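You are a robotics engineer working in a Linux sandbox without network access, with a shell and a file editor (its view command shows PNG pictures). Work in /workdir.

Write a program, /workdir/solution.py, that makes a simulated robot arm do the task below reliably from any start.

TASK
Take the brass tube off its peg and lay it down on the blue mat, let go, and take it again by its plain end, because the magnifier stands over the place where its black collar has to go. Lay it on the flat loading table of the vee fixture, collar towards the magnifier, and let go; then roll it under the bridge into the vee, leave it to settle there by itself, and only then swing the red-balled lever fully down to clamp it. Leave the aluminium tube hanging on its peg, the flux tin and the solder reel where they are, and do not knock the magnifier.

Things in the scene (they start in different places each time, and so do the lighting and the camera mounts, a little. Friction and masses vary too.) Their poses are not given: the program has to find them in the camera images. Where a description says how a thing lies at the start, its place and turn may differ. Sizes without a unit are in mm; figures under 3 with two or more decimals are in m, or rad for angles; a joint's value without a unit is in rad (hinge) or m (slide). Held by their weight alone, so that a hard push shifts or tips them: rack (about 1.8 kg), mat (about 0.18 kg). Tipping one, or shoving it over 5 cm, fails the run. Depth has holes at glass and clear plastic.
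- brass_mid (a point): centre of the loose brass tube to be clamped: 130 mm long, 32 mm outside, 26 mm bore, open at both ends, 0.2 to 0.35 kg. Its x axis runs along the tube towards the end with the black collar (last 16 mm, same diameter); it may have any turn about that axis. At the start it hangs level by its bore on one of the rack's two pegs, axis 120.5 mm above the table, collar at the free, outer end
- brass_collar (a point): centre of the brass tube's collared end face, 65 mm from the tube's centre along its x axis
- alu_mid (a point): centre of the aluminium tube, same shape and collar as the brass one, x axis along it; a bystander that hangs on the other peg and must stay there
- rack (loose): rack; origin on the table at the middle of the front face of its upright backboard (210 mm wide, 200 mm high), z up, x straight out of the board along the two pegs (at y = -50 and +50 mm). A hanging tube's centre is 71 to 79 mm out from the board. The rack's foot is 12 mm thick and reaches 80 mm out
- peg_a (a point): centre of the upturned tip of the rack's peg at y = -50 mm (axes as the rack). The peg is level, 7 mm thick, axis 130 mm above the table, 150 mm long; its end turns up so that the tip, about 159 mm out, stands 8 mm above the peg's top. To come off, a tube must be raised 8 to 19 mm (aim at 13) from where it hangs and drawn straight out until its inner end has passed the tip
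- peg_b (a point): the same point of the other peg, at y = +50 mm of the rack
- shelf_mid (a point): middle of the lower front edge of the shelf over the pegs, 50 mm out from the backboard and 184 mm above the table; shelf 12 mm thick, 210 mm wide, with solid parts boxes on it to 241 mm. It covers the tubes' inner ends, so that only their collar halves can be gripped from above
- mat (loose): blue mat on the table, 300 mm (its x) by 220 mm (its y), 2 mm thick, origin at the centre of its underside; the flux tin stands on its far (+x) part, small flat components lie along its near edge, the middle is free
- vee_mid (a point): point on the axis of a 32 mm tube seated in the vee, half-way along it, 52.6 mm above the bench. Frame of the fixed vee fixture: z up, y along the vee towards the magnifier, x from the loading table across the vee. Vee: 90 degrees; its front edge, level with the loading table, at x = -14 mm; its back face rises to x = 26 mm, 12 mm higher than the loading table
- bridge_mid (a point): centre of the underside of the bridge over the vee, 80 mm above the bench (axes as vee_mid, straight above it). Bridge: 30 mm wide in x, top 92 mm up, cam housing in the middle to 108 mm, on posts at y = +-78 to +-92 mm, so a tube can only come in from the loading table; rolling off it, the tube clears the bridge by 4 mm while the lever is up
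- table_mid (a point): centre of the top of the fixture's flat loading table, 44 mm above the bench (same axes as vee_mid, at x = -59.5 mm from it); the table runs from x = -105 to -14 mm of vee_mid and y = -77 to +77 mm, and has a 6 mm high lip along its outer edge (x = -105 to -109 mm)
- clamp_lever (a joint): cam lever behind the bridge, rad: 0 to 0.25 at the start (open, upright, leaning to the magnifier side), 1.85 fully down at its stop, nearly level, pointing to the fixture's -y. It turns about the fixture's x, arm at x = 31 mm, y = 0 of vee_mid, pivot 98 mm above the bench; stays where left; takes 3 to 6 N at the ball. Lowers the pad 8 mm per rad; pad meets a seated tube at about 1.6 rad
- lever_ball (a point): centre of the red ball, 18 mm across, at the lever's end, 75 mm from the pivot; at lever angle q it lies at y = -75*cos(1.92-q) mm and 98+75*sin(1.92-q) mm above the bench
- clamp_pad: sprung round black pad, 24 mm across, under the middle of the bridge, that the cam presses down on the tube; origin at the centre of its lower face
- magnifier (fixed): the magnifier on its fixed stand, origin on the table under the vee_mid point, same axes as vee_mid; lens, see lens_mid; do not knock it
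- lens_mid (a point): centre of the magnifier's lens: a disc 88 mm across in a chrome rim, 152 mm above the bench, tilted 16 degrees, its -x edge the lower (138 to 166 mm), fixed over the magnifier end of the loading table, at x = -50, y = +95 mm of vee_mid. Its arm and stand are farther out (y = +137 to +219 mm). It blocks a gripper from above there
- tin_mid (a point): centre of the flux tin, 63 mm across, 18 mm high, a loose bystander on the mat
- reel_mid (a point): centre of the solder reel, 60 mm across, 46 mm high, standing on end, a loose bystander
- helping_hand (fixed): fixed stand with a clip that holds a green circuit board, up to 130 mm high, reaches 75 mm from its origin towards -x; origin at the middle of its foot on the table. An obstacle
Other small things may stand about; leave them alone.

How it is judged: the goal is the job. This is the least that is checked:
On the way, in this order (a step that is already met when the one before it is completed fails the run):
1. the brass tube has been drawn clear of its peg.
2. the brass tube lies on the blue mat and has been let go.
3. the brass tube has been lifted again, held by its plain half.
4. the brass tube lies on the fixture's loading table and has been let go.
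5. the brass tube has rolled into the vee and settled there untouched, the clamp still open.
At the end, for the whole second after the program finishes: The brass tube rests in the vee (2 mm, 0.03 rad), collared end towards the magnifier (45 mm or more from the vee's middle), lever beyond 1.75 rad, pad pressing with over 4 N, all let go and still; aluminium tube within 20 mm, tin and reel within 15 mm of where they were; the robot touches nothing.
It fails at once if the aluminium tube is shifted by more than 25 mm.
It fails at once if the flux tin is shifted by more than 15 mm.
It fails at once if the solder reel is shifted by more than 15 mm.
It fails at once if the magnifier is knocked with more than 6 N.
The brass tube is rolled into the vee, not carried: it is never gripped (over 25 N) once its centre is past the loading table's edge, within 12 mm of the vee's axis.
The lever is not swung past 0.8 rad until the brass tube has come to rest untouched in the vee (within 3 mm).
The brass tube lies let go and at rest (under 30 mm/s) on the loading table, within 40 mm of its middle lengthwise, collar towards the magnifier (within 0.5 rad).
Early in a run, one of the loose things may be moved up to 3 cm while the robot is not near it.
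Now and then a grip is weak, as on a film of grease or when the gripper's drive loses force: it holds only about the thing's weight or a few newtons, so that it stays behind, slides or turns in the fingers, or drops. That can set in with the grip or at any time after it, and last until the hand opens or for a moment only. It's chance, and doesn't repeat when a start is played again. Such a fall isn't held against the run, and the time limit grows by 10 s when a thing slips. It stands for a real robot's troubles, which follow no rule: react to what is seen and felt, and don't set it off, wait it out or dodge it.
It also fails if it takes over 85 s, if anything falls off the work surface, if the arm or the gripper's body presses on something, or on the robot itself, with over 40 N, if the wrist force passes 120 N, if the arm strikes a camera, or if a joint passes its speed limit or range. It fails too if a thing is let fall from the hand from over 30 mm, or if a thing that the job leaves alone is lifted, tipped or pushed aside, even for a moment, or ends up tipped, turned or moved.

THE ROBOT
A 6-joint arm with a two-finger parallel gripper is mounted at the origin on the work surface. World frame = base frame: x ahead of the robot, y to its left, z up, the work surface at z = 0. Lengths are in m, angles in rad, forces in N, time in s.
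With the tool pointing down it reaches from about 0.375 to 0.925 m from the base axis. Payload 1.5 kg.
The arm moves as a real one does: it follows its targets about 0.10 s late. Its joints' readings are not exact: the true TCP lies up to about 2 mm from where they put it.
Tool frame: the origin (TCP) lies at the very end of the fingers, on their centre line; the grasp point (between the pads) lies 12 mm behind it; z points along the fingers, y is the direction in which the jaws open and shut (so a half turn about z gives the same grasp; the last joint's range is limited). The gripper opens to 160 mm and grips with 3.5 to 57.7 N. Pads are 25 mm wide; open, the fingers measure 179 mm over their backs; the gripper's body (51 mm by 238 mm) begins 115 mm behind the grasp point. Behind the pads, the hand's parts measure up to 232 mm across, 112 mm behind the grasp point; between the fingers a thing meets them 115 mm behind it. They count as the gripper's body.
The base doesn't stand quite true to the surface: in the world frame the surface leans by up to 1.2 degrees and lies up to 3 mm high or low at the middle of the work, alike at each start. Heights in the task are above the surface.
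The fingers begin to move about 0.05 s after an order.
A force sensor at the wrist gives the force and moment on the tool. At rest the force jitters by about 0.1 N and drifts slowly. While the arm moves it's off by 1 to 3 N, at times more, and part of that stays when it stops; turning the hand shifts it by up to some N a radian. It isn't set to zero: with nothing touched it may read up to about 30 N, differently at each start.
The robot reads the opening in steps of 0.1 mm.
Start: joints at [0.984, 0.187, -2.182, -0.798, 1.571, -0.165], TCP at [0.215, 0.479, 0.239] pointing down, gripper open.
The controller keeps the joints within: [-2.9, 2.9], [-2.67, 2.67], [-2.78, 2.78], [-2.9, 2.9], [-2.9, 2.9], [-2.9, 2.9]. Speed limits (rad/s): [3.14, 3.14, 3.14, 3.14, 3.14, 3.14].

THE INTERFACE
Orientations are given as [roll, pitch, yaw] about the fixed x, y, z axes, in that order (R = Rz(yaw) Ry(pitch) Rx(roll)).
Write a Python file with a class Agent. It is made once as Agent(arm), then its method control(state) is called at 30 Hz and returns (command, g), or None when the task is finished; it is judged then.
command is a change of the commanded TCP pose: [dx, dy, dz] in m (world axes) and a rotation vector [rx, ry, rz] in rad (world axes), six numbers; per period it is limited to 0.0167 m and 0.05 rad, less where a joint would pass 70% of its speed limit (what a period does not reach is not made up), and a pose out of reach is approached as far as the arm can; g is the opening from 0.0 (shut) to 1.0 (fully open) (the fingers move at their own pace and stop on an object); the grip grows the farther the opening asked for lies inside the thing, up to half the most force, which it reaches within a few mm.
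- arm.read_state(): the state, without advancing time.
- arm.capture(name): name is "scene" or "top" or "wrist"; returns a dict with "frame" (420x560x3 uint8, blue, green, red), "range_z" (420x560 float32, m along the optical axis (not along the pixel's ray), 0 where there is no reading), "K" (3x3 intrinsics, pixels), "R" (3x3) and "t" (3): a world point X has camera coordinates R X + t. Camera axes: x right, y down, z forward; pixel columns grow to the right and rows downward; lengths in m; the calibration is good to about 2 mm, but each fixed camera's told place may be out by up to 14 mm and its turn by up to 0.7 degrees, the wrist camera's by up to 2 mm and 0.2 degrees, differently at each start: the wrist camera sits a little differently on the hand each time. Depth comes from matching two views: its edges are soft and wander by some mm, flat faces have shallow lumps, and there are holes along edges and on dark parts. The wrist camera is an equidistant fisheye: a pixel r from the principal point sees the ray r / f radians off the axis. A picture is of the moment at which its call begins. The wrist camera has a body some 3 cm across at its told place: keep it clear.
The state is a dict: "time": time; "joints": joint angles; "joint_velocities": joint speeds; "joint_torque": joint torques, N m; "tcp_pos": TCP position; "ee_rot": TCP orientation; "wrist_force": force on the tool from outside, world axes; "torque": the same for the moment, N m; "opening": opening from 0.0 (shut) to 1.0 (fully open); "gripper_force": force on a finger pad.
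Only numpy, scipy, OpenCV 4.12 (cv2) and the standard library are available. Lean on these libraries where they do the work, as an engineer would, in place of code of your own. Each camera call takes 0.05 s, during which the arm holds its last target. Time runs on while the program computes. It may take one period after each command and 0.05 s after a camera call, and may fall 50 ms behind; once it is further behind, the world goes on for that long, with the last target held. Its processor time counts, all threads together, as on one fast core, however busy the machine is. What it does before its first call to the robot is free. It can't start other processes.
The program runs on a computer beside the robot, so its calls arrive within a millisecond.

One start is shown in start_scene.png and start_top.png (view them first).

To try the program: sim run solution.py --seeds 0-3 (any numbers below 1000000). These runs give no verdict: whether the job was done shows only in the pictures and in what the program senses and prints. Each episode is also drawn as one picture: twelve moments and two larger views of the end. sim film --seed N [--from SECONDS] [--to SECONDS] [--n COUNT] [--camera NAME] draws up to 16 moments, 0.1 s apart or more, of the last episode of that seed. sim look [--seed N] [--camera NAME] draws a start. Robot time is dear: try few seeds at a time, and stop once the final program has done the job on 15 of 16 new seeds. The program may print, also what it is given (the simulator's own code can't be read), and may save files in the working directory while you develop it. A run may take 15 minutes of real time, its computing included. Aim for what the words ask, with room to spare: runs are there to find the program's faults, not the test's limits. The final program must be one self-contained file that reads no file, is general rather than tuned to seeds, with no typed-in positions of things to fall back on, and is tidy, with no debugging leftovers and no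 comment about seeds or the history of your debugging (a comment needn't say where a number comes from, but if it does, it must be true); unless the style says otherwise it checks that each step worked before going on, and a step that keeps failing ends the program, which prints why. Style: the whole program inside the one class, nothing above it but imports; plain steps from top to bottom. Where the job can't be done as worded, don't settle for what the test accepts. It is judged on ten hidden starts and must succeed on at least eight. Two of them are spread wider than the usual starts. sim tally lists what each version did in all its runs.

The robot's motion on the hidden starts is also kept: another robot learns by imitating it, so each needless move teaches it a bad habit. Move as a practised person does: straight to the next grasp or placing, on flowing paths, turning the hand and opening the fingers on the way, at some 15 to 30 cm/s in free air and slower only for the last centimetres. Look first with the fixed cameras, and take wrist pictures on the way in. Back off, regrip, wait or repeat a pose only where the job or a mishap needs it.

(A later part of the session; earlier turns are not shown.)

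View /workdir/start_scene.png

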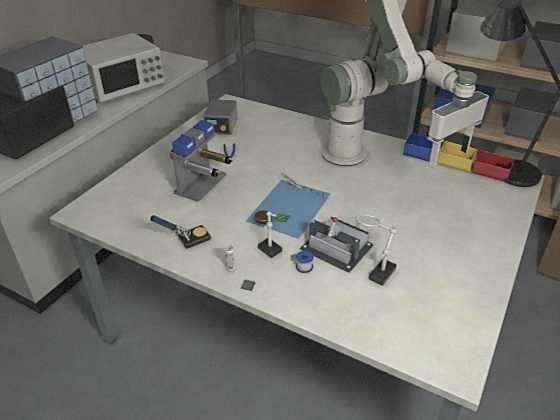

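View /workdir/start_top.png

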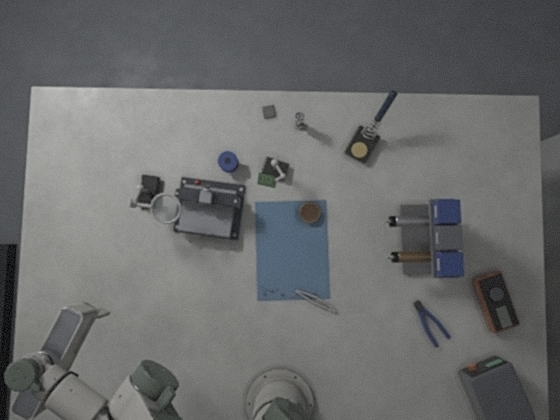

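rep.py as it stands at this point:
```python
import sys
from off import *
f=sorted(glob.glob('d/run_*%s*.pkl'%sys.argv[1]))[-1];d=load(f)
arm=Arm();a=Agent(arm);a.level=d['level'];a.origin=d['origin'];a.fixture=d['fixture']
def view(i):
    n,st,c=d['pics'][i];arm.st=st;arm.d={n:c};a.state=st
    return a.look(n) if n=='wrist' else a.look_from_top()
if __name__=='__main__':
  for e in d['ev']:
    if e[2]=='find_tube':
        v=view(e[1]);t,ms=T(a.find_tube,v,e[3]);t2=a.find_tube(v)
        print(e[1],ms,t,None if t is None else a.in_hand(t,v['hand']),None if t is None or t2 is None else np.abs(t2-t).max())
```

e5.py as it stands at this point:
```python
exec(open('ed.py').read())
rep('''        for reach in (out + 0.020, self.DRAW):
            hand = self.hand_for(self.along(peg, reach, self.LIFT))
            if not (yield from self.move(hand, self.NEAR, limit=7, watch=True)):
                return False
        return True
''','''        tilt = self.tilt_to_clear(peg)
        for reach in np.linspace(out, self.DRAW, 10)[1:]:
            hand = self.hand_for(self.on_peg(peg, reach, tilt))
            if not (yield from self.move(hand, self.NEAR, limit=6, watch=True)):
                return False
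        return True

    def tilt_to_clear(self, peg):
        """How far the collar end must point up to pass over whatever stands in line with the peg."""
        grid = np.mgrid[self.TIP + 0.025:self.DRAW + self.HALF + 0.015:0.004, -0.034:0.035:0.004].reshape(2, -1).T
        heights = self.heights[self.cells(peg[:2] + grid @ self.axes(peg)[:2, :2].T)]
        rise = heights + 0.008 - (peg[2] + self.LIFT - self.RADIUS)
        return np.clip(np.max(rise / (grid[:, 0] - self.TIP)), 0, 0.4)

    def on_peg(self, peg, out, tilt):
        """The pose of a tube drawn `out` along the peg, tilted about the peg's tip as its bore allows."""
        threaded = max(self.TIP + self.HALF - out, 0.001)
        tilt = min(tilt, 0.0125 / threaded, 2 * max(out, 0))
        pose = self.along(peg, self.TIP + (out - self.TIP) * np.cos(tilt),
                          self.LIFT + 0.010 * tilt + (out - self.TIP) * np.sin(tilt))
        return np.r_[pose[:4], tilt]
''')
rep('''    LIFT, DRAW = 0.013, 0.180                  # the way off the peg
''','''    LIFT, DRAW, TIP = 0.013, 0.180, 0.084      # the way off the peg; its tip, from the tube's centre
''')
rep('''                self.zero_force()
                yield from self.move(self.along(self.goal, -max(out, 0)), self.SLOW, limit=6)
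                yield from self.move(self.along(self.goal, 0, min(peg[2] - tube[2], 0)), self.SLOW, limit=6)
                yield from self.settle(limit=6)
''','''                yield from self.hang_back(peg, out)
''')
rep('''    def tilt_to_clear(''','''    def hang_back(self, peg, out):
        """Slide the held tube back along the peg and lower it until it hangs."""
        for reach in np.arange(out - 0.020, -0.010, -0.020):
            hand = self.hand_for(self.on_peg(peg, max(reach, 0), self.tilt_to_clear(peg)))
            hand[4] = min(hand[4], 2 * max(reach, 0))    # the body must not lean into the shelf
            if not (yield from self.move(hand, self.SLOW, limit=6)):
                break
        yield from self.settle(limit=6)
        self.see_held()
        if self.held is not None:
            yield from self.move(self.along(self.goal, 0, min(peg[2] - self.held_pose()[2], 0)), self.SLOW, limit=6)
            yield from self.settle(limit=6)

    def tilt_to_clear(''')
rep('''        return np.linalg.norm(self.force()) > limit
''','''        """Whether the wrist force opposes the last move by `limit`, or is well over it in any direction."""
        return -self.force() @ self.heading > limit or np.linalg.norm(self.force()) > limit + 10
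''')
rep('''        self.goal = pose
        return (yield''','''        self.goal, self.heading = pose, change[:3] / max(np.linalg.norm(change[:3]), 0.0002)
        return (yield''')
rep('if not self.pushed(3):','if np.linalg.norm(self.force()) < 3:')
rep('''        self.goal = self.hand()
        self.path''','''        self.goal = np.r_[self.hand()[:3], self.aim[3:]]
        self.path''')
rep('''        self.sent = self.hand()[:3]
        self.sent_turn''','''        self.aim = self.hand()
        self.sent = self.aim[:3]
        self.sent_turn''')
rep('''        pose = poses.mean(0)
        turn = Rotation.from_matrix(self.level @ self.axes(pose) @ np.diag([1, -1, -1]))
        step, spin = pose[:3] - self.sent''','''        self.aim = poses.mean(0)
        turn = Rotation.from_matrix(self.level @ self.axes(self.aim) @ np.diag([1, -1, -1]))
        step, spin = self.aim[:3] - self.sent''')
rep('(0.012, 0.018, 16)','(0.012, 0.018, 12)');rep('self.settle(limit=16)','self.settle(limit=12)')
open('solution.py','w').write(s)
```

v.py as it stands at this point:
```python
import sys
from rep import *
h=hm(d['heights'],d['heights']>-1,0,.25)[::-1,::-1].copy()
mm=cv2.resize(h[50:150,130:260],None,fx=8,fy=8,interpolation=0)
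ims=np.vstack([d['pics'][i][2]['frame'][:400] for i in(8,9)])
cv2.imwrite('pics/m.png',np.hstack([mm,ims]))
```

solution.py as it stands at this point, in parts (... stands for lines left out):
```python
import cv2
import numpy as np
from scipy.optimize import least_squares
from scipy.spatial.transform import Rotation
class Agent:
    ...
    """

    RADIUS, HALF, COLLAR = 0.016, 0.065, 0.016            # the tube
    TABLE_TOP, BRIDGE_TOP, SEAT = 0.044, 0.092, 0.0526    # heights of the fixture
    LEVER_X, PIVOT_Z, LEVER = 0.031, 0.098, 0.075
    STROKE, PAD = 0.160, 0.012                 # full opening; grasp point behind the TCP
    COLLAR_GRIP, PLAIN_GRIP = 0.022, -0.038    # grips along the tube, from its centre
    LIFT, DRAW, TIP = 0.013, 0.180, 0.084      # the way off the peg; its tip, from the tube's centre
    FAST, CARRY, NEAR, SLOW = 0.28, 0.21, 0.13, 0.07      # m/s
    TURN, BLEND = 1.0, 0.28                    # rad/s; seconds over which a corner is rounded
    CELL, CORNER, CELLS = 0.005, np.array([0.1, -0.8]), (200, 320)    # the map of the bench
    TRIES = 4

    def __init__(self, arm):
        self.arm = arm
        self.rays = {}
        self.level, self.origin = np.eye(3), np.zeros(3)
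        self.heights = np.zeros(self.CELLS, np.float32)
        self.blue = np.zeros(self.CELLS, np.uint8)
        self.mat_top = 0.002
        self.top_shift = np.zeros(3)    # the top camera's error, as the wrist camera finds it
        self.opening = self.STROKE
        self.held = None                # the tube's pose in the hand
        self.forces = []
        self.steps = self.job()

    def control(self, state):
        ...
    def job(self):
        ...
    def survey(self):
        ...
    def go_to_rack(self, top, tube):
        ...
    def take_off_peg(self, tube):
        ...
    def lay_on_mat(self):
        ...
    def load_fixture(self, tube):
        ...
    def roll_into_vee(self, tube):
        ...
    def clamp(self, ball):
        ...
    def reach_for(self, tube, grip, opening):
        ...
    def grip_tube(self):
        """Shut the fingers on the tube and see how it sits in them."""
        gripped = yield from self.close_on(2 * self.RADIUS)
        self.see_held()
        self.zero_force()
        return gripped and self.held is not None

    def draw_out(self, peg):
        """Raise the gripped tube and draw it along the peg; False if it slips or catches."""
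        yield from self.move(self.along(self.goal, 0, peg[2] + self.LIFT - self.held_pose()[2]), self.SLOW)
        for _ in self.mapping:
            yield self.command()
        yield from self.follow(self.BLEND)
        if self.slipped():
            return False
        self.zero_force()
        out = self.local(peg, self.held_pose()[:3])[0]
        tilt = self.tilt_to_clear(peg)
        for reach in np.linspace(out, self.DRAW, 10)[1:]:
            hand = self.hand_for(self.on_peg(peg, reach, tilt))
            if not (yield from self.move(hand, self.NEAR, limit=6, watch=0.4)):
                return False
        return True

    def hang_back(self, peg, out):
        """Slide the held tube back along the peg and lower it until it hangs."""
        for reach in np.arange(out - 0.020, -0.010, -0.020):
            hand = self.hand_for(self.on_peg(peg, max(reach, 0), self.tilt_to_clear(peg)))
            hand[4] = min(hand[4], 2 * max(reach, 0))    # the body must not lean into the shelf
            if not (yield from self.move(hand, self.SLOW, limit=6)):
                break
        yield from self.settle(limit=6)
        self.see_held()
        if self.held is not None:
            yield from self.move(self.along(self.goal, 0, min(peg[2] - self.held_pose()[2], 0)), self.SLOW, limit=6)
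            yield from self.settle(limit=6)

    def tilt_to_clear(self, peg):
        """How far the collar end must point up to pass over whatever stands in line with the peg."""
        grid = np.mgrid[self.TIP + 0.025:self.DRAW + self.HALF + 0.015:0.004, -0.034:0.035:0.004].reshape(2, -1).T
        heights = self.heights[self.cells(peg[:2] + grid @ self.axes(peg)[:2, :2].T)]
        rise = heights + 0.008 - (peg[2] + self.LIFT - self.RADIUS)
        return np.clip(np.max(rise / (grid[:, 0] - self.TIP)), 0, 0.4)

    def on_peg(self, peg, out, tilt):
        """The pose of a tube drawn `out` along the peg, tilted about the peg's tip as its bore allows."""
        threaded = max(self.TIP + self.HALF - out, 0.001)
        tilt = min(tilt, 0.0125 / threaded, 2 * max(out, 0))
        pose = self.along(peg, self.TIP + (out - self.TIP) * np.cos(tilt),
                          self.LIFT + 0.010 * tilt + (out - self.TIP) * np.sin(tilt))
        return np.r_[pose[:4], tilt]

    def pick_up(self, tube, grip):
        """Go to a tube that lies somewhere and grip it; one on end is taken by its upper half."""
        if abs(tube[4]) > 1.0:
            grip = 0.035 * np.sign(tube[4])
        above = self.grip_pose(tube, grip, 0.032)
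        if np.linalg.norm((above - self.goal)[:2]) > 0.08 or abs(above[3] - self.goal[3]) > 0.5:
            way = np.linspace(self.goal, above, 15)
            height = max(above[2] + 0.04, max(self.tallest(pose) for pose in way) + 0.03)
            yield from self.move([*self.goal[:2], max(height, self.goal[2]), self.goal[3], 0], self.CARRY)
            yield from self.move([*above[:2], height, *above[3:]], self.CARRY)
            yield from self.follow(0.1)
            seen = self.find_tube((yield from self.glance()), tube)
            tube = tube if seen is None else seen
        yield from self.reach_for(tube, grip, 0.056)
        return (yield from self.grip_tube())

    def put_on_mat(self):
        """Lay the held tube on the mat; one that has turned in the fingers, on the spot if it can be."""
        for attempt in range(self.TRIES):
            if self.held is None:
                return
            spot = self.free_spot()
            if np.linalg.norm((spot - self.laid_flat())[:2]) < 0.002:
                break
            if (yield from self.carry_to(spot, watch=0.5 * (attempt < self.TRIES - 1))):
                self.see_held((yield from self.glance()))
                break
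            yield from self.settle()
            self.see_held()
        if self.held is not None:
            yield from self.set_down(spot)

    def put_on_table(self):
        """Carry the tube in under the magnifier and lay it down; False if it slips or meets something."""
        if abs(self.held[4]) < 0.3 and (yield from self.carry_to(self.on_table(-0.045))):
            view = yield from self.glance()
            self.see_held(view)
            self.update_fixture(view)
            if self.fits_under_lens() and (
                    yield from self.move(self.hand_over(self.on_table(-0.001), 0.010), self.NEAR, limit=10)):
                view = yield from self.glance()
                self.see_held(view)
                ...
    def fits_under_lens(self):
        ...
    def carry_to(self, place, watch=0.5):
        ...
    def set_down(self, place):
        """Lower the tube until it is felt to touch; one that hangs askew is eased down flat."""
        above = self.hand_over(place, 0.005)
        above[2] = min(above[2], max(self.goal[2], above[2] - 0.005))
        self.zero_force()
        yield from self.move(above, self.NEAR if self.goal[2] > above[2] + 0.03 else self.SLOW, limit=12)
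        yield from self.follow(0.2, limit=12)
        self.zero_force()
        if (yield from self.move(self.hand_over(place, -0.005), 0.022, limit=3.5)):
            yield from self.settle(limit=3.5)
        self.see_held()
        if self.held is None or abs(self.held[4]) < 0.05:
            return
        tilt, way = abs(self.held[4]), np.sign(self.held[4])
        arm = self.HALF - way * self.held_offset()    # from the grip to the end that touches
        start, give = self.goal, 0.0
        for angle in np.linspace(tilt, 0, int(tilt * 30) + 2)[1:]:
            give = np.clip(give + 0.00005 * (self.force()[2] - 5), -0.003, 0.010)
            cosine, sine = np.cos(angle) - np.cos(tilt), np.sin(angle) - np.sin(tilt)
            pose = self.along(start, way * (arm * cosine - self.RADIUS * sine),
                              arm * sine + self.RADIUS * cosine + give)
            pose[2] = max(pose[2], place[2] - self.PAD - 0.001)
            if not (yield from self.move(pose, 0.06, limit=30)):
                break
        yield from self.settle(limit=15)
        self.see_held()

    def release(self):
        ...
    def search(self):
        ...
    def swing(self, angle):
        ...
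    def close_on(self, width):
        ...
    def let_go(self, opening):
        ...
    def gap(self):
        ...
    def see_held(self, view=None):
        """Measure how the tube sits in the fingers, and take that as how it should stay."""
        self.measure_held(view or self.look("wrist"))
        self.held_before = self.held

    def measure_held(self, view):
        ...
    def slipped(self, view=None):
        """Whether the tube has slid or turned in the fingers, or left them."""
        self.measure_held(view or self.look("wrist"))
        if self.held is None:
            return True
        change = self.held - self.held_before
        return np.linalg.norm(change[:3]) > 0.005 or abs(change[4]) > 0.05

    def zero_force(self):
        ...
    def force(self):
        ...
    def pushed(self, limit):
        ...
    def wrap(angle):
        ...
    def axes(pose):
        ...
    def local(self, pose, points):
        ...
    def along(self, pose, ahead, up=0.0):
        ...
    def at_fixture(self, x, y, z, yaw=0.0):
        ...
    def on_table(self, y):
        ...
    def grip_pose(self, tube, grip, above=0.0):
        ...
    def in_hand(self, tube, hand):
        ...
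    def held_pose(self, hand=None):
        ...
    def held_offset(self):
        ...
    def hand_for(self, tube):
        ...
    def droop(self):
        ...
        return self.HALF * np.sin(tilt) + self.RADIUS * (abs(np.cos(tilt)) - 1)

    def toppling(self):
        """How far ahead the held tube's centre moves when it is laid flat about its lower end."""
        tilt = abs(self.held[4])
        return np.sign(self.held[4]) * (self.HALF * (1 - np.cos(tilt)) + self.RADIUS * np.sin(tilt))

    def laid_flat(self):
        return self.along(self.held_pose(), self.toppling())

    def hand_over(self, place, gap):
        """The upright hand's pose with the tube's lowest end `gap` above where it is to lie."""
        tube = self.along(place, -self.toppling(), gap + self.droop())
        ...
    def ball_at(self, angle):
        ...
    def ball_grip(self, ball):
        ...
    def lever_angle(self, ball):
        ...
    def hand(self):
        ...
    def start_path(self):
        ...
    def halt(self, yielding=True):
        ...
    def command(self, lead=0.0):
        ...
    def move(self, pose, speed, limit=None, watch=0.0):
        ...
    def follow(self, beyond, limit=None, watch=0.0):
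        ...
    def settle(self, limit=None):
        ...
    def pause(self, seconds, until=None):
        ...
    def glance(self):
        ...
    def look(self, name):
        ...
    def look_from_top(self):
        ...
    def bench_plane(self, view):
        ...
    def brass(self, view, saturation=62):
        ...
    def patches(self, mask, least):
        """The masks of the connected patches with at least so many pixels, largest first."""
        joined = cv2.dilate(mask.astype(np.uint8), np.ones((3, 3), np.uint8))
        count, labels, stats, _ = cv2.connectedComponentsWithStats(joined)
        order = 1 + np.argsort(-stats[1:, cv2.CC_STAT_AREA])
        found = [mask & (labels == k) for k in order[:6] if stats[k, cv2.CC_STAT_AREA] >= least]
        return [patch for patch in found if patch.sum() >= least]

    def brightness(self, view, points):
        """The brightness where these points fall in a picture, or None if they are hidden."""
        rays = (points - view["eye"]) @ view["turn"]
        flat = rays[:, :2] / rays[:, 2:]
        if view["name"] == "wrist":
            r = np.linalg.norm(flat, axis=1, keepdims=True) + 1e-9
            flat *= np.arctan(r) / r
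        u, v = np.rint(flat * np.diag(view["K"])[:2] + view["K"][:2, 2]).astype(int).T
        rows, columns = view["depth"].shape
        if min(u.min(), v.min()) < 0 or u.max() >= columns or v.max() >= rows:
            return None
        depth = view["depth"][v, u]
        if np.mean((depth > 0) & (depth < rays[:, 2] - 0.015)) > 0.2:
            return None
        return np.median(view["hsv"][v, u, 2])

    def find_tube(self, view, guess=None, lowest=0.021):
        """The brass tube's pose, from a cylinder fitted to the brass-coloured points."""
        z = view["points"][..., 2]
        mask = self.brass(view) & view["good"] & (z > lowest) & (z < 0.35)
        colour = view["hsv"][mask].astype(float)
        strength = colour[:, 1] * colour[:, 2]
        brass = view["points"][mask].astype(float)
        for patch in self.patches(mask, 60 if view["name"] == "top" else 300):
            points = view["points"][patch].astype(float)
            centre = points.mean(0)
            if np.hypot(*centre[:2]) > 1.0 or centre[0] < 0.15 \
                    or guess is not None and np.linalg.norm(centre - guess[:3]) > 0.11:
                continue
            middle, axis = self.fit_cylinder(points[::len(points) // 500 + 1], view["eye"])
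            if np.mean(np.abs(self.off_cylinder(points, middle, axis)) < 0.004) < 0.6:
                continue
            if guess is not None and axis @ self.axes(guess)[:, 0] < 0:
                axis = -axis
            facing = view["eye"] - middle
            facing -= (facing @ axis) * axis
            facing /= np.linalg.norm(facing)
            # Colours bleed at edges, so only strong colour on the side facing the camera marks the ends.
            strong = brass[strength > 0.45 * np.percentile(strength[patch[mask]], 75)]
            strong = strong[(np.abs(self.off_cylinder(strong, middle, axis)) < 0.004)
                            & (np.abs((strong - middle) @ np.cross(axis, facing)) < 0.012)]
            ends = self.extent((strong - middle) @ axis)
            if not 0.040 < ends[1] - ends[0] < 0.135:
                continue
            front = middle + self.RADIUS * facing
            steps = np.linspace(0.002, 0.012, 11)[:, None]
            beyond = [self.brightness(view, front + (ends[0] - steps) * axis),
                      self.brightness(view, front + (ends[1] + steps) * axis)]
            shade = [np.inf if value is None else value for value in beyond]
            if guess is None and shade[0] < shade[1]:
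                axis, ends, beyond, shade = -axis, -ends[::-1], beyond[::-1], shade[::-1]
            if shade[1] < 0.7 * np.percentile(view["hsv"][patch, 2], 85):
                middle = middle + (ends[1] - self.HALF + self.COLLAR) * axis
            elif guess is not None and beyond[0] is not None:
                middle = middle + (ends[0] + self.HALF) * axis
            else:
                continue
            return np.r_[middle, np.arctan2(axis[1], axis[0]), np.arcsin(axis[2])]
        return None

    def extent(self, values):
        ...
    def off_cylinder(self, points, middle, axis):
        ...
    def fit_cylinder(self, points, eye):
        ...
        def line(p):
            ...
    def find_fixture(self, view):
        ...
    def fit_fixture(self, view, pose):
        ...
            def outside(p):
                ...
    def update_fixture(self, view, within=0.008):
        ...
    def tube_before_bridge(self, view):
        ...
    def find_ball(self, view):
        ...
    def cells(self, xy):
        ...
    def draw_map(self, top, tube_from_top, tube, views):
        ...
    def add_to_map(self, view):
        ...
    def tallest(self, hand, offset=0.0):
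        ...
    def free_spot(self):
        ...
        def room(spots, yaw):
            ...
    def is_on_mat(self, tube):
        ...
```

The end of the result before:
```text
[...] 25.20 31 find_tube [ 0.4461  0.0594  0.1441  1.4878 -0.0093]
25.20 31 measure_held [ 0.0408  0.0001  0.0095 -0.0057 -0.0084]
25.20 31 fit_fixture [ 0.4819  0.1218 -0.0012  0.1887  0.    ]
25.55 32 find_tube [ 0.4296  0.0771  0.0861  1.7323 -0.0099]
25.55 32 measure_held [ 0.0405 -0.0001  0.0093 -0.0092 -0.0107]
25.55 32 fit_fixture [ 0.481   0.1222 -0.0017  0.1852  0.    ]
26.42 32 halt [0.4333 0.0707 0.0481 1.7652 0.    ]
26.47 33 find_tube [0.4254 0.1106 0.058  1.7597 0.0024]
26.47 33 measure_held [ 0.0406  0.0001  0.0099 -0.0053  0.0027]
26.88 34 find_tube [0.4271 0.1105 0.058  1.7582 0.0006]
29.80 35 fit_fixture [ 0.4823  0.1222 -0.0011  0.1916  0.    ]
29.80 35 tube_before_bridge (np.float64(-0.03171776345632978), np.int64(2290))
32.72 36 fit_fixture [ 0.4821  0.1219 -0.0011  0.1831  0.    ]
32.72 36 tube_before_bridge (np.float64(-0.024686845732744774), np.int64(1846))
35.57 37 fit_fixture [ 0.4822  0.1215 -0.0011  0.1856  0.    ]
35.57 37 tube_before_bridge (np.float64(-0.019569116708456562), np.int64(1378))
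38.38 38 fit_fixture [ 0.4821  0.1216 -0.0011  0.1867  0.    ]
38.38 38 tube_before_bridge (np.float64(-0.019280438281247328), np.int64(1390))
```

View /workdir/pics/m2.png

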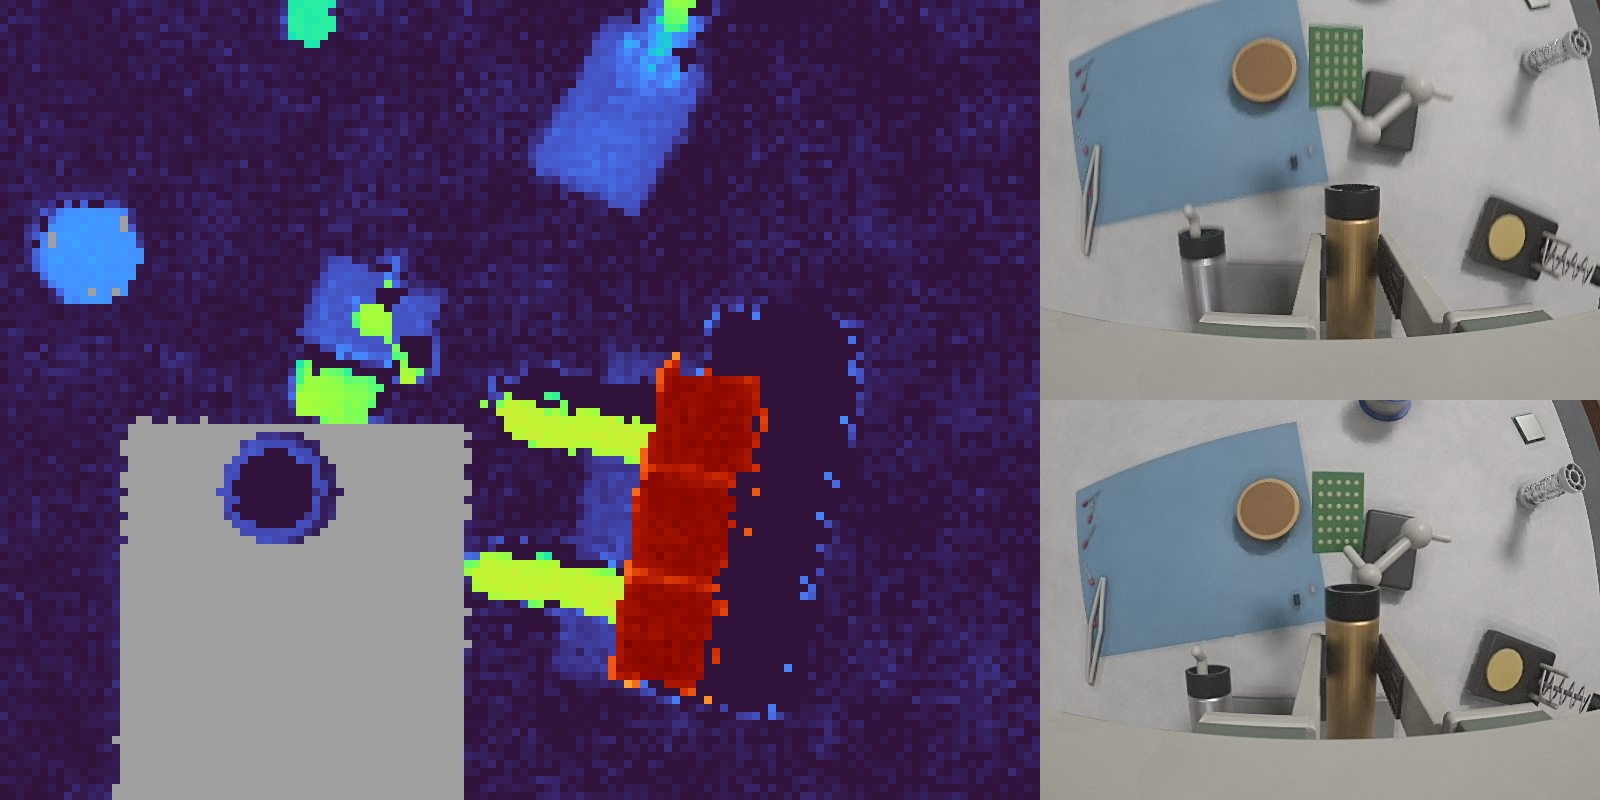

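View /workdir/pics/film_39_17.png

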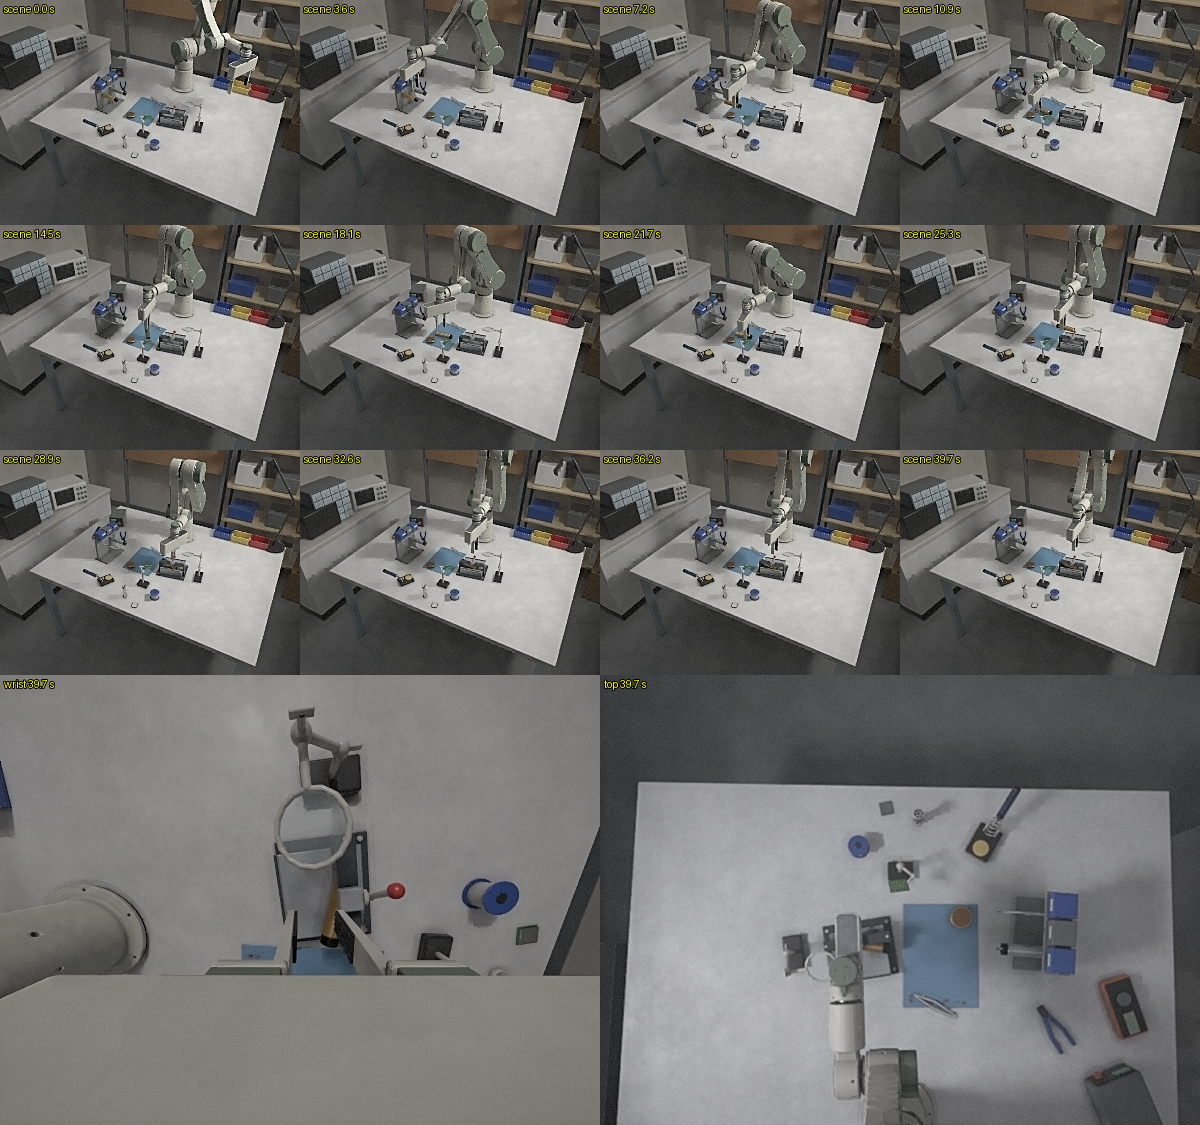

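```bash
cd /workdir; cat > e7.py <<'E'
exec(open('ed.py').read())
a=s.index('    def draw_out(');b=s.index('    def pick_up(')
s=s[:a]+'''    def draw_out(self, peg):
        """Raise the gripped tube and draw it along the peg; False if it slips or catches."""
        yield from self.move(self.along(self.goal, 0, peg[2] + self.LIFT - self.held_pose()[2]), self.SLOW)
        for _ in self.mapping:
            yield self.command()
        self.way_off, tight = self.plan_way_off(peg)
        yield from self.follow(self.BLEND)
        if self.slipped():
            return False
        self.zero_force()
        out = self.local(peg, self.held_pose()[:3])[0]
        for pose in self.way_off[self.local(peg, self.way_off[:, :3])[:, 0] > out + 0.005]:
            if not (yield from self.move(self.hand_for(pose), self.SLOW if tight else self.NEAR, limit=6, watch=0.4)):
                return False
        return True

    def plan_way_off(self, peg):
        """The tube's poses on its way off the peg, and whether they leave little room.

        The way is straight unless something tall stands in line with the peg. Then the tube is
        slanted up and aside about the peg's bend, the more the less of it is still threaded.
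        """
        things = self.local(peg, self.things_in_view(peg))
        out = np.linspace(0, self.DRAW, 19)
        choices = np.array([(0, self.LIFT - self.PLAY, 0)] + [
            (side, offset, most) for side in np.linspace(-0.9, 0.9, 7) for offset in (0.004, 0.0055, 0.007, 0.008)
            for most in (0.1, 0.2, 0.3, 0.4)] * bool(len(things)))
        side, offset, most = choices.T[..., None]
        threaded = np.maximum(self.BEND + self.HALF - out, 0.001)
        ramp = np.minimum(out / 0.03, 1)
        slope = np.minimum(most, 2 * offset / threaded) * ramp
        off_peg = offset * ramp + (self.LIFT - self.PLAY) * (1 - ramp)
        sine, cosine = np.sin(side * ramp), np.cos(side * ramp)

        def axis_at(x):    # where the tube's axis is at x, from the peg's axis: [choice, station, point]
            away = off_peg[..., None] + slope[..., None] * (x - self.BEND)
            return away * sine[..., None], away * cosine[..., None]

        y, z = axis_at(np.c_[np.minimum(out - self.HALF, self.BEND), np.tile([self.BEND, self.BEND + 0.009], (19, 1))])
        room = (self.PLAY - np.hypot(y, z - [0, 0, 0.008]))[:, out < 0.16].min((1, 2))
        if len(things):
            y, z = axis_at(things[:, 0])
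            ahead, aside, over = things[:, 0] - out[:, None], np.abs(things[:, 1] - y), z + self.PLAY - things[:, 2]
            tube = np.hypot(np.maximum(np.hypot(aside, np.maximum(over, 0)) - self.RADIUS, -0.01),
                            np.maximum(ahead - self.HALF - 0.003, 0))
            tube = np.where(ahead < self.HALF + 0.003, np.hypot(aside, np.maximum(over, 0)) - self.RADIUS, tube)
            fingers = np.maximum.reduce([np.abs(ahead - self.COLLAR_GRIP) - 0.015, aside - 0.026, over - 0.013])
            room = np.minimum(room, np.minimum(tube, fingers).min((1, 2)) - 0.002)
        best = np.argmax(np.minimum(room, 0.0045) - 0.002 * choices[:, 2] - 0.0003 * np.abs(choices[:, 0]))
        y, z = (value[best, :, 0] for value in axis_at(out[:, None]))
        centres = peg[:3] + np.c_[out, y, z + self.PLAY] @ self.axes(peg).T
        poses = np.c_[centres, peg[3] + np.arctan(slope * sine)[best], np.arctan(slope * cosine)[best]]
        return poses, room[best] < 0.004

    def things_in_view(self, peg):
        """The tops of tall things beyond the peg: close by from the last picture, farther from the map."""
        near = self.view["points"][self.view["good"] & (self.view["points"][..., 2] > 0.10)]
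        near = near[np.abs(self.off_cylinder(near, self.held_pose()[:3], self.axes(self.held_pose())[:, 0])) > -1]
        cells = np.argwhere(self.heights > 0.10)
        far = np.c_[(cells + 0.5) * self.CELL + self.CORNER, self.heights[tuple(cells.T)] + 0.002]
        points = np.r_[near[near[:, 2] < 0.19], far]
        x, y, _ = self.local(peg, points).T
        start = np.r_[np.full(len(points) - len(far), self.BEND + 0.025), np.full(len(far), 0.16)]
        start = np.maximum(start, self.local(peg, self.held_pose()[:3])[0] + self.HALF + 0.01)
        points = points[(x > start) & (x < self.DRAW + self.HALF + 0.015) & (np.abs(y) < 0.08)]
        points = points[np.argsort(-points[:, 2])]
        return points[np.unique(np.floor(points[:, :2] / 0.004), axis=0, return_index=True)[1]]

    def hang_back(self, peg, out):
        """Slide the held tube back along the peg and lower it until it hangs."""
        for pose in self.way_off[self.local(peg, self.way_off[:, :3])[:, 0] < out - 0.005][::-1]:
            hand = self.hand_for(pose)
            hand[4] = min(hand[4], pose[4] + 0.05)    # the body must not lean into the shelf
            if not (yield from self.move(hand, self.SLOW, limit=6)):
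                break
        yield from self.settle(limit=6)
        self.see_held()
        if self.held is not None:
            yield from self.move(self.along(self.goal, 0, min(peg[2] - self.held_pose()[2], 0)), self.SLOW, limit=6)
            yield from self.settle(limit=6)

'''+s[b:]
rep('''        near = near[np.abs(self.off_cylinder(near, self.held_pose()[:3], self.axes(self.held_pose())[:, 0])) > -1]
''','')
rep('''            tube = np.hypot(np.maximum(np.hypot(aside, np.maximum(over, 0)) - self.RADIUS, -0.01),
                            np.maximum(ahead - self.HALF - 0.003, 0))
            tube = np.where(ahead < self.HALF + 0.003, np.hypot(aside, np.maximum(over, 0)) - self.RADIUS, tube)
''','''            tube = np.maximum(np.hypot(aside, np.maximum(over, 0)) - self.RADIUS, ahead - self.HALF - 0.008)
''')
rep('''    LIFT, DRAW, TIP = 0.013, 0.180, 0.084      # the way off the peg; its tip, from the tube's centre
''','''    LIFT, DRAW = 0.013, 0.180                  # the way off the peg
    BEND, PLAY = 0.075, 0.0095                 # the peg's bend from the tube's centre; bore less peg radius
''')
rep('''        self.forces = []
''','''        self.forces = []
        self.way_off = np.zeros((0, 5))
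''')
rep('''        self.measure_held(view or self.look("wrist"))
        self.held_before''','''        self.view = view or self.look("wrist")
        self.measure_held(self.view)
        self.held_before''')
# collar test
a=s.index('    def brightness(');b=s.index('        rays = (points - view["eye"])')
s=s[:a]+'''    def shows_collar(self, view, points, dark):
        """Whether a dark surface is seen at these points; None if they are hidden."""
'''+s[b:]
rep('''        return np.median(view["hsv"][v, u, 2])
''','''        return np.median(view["hsv"][v, u, 2]) < dark and np.mean(depth > rays[:, 2] + 0.014) < 0.5
''')
a=s.index('            beyond = [self.brightness');b=s.index('                middle = middle + (ends[0] + self.HALF)')
s=s[:a]+'''            dark = 0.7 * np.percentile(view["hsv"][patch, 2], 85)
            collar = [self.shows_collar(view, front + (ends[0] - steps) * axis, dark),
                      self.shows_collar(view, front + (ends[1] + steps) * axis, dark)]
            if collar[0] and not collar[1]:
                axis, ends, collar = -axis, -ends[::-1], collar[::-1]
            if collar[1]:
                middle = middle + (ends[1] - self.HALF + self.COLLAR) * axis
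            elif guess is not None and collar[0] is not None:
'''+s[b:]
rep('0.040 < ends[1]','0.055 < ends[1]')
method('droop','    def laid_flat','''    def lean(self):
        """The turn that lays the held tube flat, and which way (ahead +1, back -1) its upper end goes."""
        tilt, way = abs(self.held[4]), np.sign(self.held[4])
        return (tilt, way) if tilt < 1.9 else (np.pi - tilt, -way)

    def droop(self):
        """How much farther below its centre the held tube reaches than a level one."""
        tilt, _ = self.lean()
        return self.HALF * np.sin(tilt) + self.RADIUS * (abs(np.cos(tilt)) - 1)

    def toppling(self):
        """How far ahead the held tube's centre moves when it is laid flat about its lower end."""
        tilt, way = self.lean()
        return way * (self.HALF * (1 - np.cos(tilt)) + self.RADIUS * np.sin(tilt))

''')
rep('''        if self.held is None or abs(self.held[4]) < 0.05:
            return
        tilt, way = abs(self.held[4]), np.sign(self.held[4])
        arm = self.HALF - way * self.held_offset()''','''        if self.held is None or self.lean()[0] < 0.05:
            return
        tilt, way = self.lean()
        arm = self.HALF - np.sign(self.held[4]) * self.held_offset()''')
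open('solution.py','w').write(s)
E
python3 e7.py; python3 rep.py 764616 | cut -c1-120; cat > v.py <<'E'
import sys
from rep import *
a.heights=d['heights'];peg=[e[3] for e in d['ev'] if e[1]==4 and e[2]=='find_tube'][0].copy();peg[4]=0
a.view=view(5);a.held=a.in_hand(peg,a.view['hand'])
th=a.local(peg,a.things_in_view(peg));print(len(th),th[np.argsort(th[:,0])][:12])
(w,t),ms=T(a.plan_way_off,peg);print(ms,t);print(np.c_[a.local(peg,w[:,:3]),w[:,3]-peg[3],w[:,4]])
E
python3 v.py 769780;python3 v.py 764616 | head -5
```

```text
1 13 [ 0.5549 -0.3434  0.1203  1.5707 -0.0257] [-0.6089 -0.6451 -0.124   0.05   -0.0208] 0.0
3 20 None None None
4 15 [ 0.5649 -0.3435  0.1193  1.52    0.0022] [-0.0332 -0.0004 -0.0653 -0.0487  0.0023] 0.0
5 14 [ 0.565  -0.3439  0.1189  1.5198  0.007 ] [-0.0233  0.0004  0.0105 -0.0013  0.0068] 0.0
6 13 [ 0.565  -0.3448  0.1321  1.5189  0.0088] [-0.0233  0.0003  0.0104 -0.0011  0.0098] 0.0
7 14 [ 0.5664 -0.3128  0.132   1.5201  0.0011] [-0.0232  0.0003  0.0104 -0.0011  0.0091] 5.551115123125783e-17
8 14 [ 0.57   -0.2463  0.1323  1.5191  0.0001] [-0.0234  0.0004  0.0104 -0.002   0.0096] 0.0
9 14 [ 0.5723 -0.2009  0.1321  1.5236  0.0007] [-0.0234  0.0003  0.0103  0.0024  0.0099] 2.7755575615628914e-17
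10 13 [ 0.528  -0.139   0.0924  1.5732  0.0022] [-0.0234  0.0004  0.0104 -0.0049  0.0091] 0.0
11 14 [ 0.5099 -0.1296  0.0763  1.5962  0.0089] [-0.0233  0.0003  0.0103 -0.0012  0.012 ] 0.0
12 13 [ 0.4777 -0.1125  0.0156  1.6415  0.0096] [-0.0233  0.0003  0.0105  0.0002  0.01  ] 0.0
13 14 [ 0.4793 -0.1132  0.0157  1.6446  0.0061] [-0.0241 -0.0013  0.008   0.0037  0.0057] 0.0
14 14 [ 0.4792 -0.1136  0.0159  1.6386  0.0036] [-0.0018 -0.0004 -0.024  -0.0053  0.004 ] 0.0
15 15 [ 0.4797 -0.1137  0.0159  1.6442  0.0047] [0.0382 0.0005 0.0101 0.0052 0.0057] 0.0
16 15 [ 0.4727 -0.0892  0.0765  1.6597 -0.0038] [ 0.0382  0.0006  0.0099  0.0076 -0.003 ] 0.0
17 15 [ 0.4603 -0.0367  0.1238  1.6859 -0.0321] [ 0.0382  0.0004  0.0088  0.0008 -0.0299] 0.0
18 17 [ 0.454  -0.0184  0.0984  1.6931 -0.8945] [ 0.0228  0.0003 -0.0202 -0.0078 -0.8921] 0.0
19 16 None None None
20 15 None None None
21 14 [ 0.4672 -0.1164  0.0214  1.7196 -0.0855] [ 0.0365  0.0002  0.0055 -0.0018 -0.0861] 0.0
22 14 [ 0.4677 -0.1172  0.0159  1.7222  0.003 ] [ 0.036   0.0003 -0.0033  0.0009  0.0027] 1.3877787807814457e-17
23 14 [ 0.4688 -0.1191  0.016   1.719   0.0046] [ 0.0233 -0.0017 -0.0627  0.05    3.1366] 0.0
24 14 [ 0.4688 -0.1191  0.016   1.7206  0.0045] [ 0.0242 -0.001  -0.0588  0.0022  3.134 ] 2.7755575615628914e-17
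25 15 [ 0.4697 -0.1195  0.0156  1.7147  0.0065] [0.024  0.0001 0.0097 0.006  3.1343] 0.0
26 14 [ 0.4723 -0.1126  0.0583  1.892   0.0094] [0.0241 0.     0.0095 0.0053 3.1303] 0.0
27 15 [ 0.4778 -0.079   0.085   2.5037  0.0118] [0.0242 0.0001 0.0096 0.0078 3.1309] 5.551115123125783e-17
28 15 [ 0.4771 -0.0406  0.1128  3.1187  0.0132] [0.0242 0.0001 0.0095 0.0094 3.1297] 0.0
29 14 [ 0.4682 -0.002   0.1373 -2.5465  0.0114] [0.0248 0.0001 0.0095 0.0081 3.1308] 0.0
30 15 [ 0.4511  0.0316  0.149  -1.9298  0.0115] [0.0249 0.0002 0.0096 0.0081 3.1304] 0.0
31 15 [ 0.4448  0.0434  0.1443 -1.6538  0.0093] [0.0248 0.0002 0.0096 0.0057 3.1332] 0.0
32 15 [ 0.4322  0.0613  0.0863 -1.4093  0.0099] [0.0246 0.0001 0.0095 0.0092 3.1309] 0.0
33 15 [ 0.4284  0.0948  0.0579 -1.3819 -0.0024] [ 0.0246  0.0002  0.0099  0.0053 -3.1389] 0.0
34 16 [ 0.4301  0.0948  0.058  -1.3834 -0.0006] [ 0.0243 -0.0019  0.0072  0.0071 -3.1414] 0.0
173 [[ 0.1211 -0.0066  0.0094]
 [ 0.1214 -0.0122  0.0123]
 [ 0.122  -0.0101  0.0117]
 [ 0.1228 -0.0146  0.0113]
 [ 0.1248 -0.0144  0.0126]
 [ 0.1249 -0.0093  0.0138]
 [ 0.1252 -0.0057  0.0118]
 [ 0.1267 -0.0109  0.0138]
 [ 0.1268 -0.0104  0.0133]
 [ 0.127  -0.0053  0.0112]
 [ 0.1278 -0.0093  0.0134]
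 [ 0.1279 -0.0136  0.014 ]]
0 []
3 False
[[ 0.     0.     0.013  0.     0.   ]
 [ 0.01   0.     0.013  0.     0.   ]
 [ 0.02  -0.     0.013  0.     0.   ]
Traceback (most recent call last):
  File "/workdir/v.py", line 6, in <module>
    (w,t),ms=T(a.plan_way_off,peg);print(ms,t);print(np.c_[a.local(peg,w[:,:3]),w[:,3]-peg[3],w[:,4]])
             ~^^^^^^^^^^^^^^^^^^^^
  File "/workdir/off.py", line 9, in T
    t=time.process_time();r=f(*a,**k);return r,int((time.process_time()-t)*1000)
                            ~^^^^^^^^
  File "/workdir/solution.py", line 271, in plan_way_off
    fingers = np.maximum.reduce([np.abs(ahead - self.COLLAR_GRIP) - 0.015, aside - 0.026, over - 0.013])
ValueError: setting an array element with a sequence. The requested array has an inhomogeneous shape after 1 dimensions. The detected shape was (3,) + inhomogeneous part.
```

```bash
cd /workdir; cat > e8.py <<'E'
exec(open('ed.py').read())
rep('np.maximum.reduce([np.abs(ahead - self.COLLAR_GRIP) - 0.015, aside - 0.026, over - 0.013])','np.maximum(np.abs(ahead - self.COLLAR_GRIP) - 0.015, np.maximum(aside - 0.026, over - 0.013))')
open('solution.py','w').write(s)
E
python3 e8.py; python3 v.py 769780 | tail -21; cat > v2.py <<'E'
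import sys
from rep import *
ims=[]
for i in map(int,sys.argv[2].split(',')):
    v=view(i);im=d['pics'][i][2]['frame'].copy();m=a.brass(v)&v['good']
    im2=hm(v['depth'],v['depth']>0,.1,.35);im2[~v['good']]//=3
    e=m&~(cv2.erode(m.astype(np.uint8),np.ones((3,3)))>0);im[e]=(0,255,0);ims.append(cv2.resize(np.vstack([im[130:350,200:420],im2[130:350,200:420]]),None,fx=2.2,fy=2.2))
cv2.imwrite('pics/m.png',np.hstack(ims))
E
python3 v2.py 764616 18,19,20
```

View /workdir/pics/m.png

```text
 [ 0.1279 -0.0136  0.014 ]]
26 True
[[0.     0.     0.013  0.     0.    ]
 [0.01   0.0005 0.0118 0.0082 0.0402]
 [0.02   0.0006 0.011  0.0346 0.0817]
 [0.03   0.0008 0.0107 0.0819 0.1195]
 [0.04   0.0014 0.0115 0.0901 0.1313]
 [0.05   0.002  0.0124 0.1    0.1457]
 [0.06   0.0028 0.0136 0.1125 0.1636]
 [0.07   0.0039 0.0152 0.1284 0.1865]
 [0.08   0.0053 0.0172 0.1494 0.2166]
 [0.09   0.0072 0.0201 0.1788 0.2582]
 [0.1    0.0102 0.0244 0.2221 0.3189]
 [0.11   0.0124 0.0277 0.2221 0.3189]
 [0.12   0.0147 0.031  0.2221 0.3189]
 [0.13   0.0169 0.0343 0.2221 0.3189]
 [0.14   0.0192 0.0376 0.2221 0.3189]
 [0.15   0.0215 0.0409 0.2221 0.3189]
 [0.16   0.0237 0.0442 0.2221 0.3189]
 [0.17   0.026  0.0475 0.2221 0.3189]
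 [0.18   0.0282 0.0508 0.2221 0.3189]]
```

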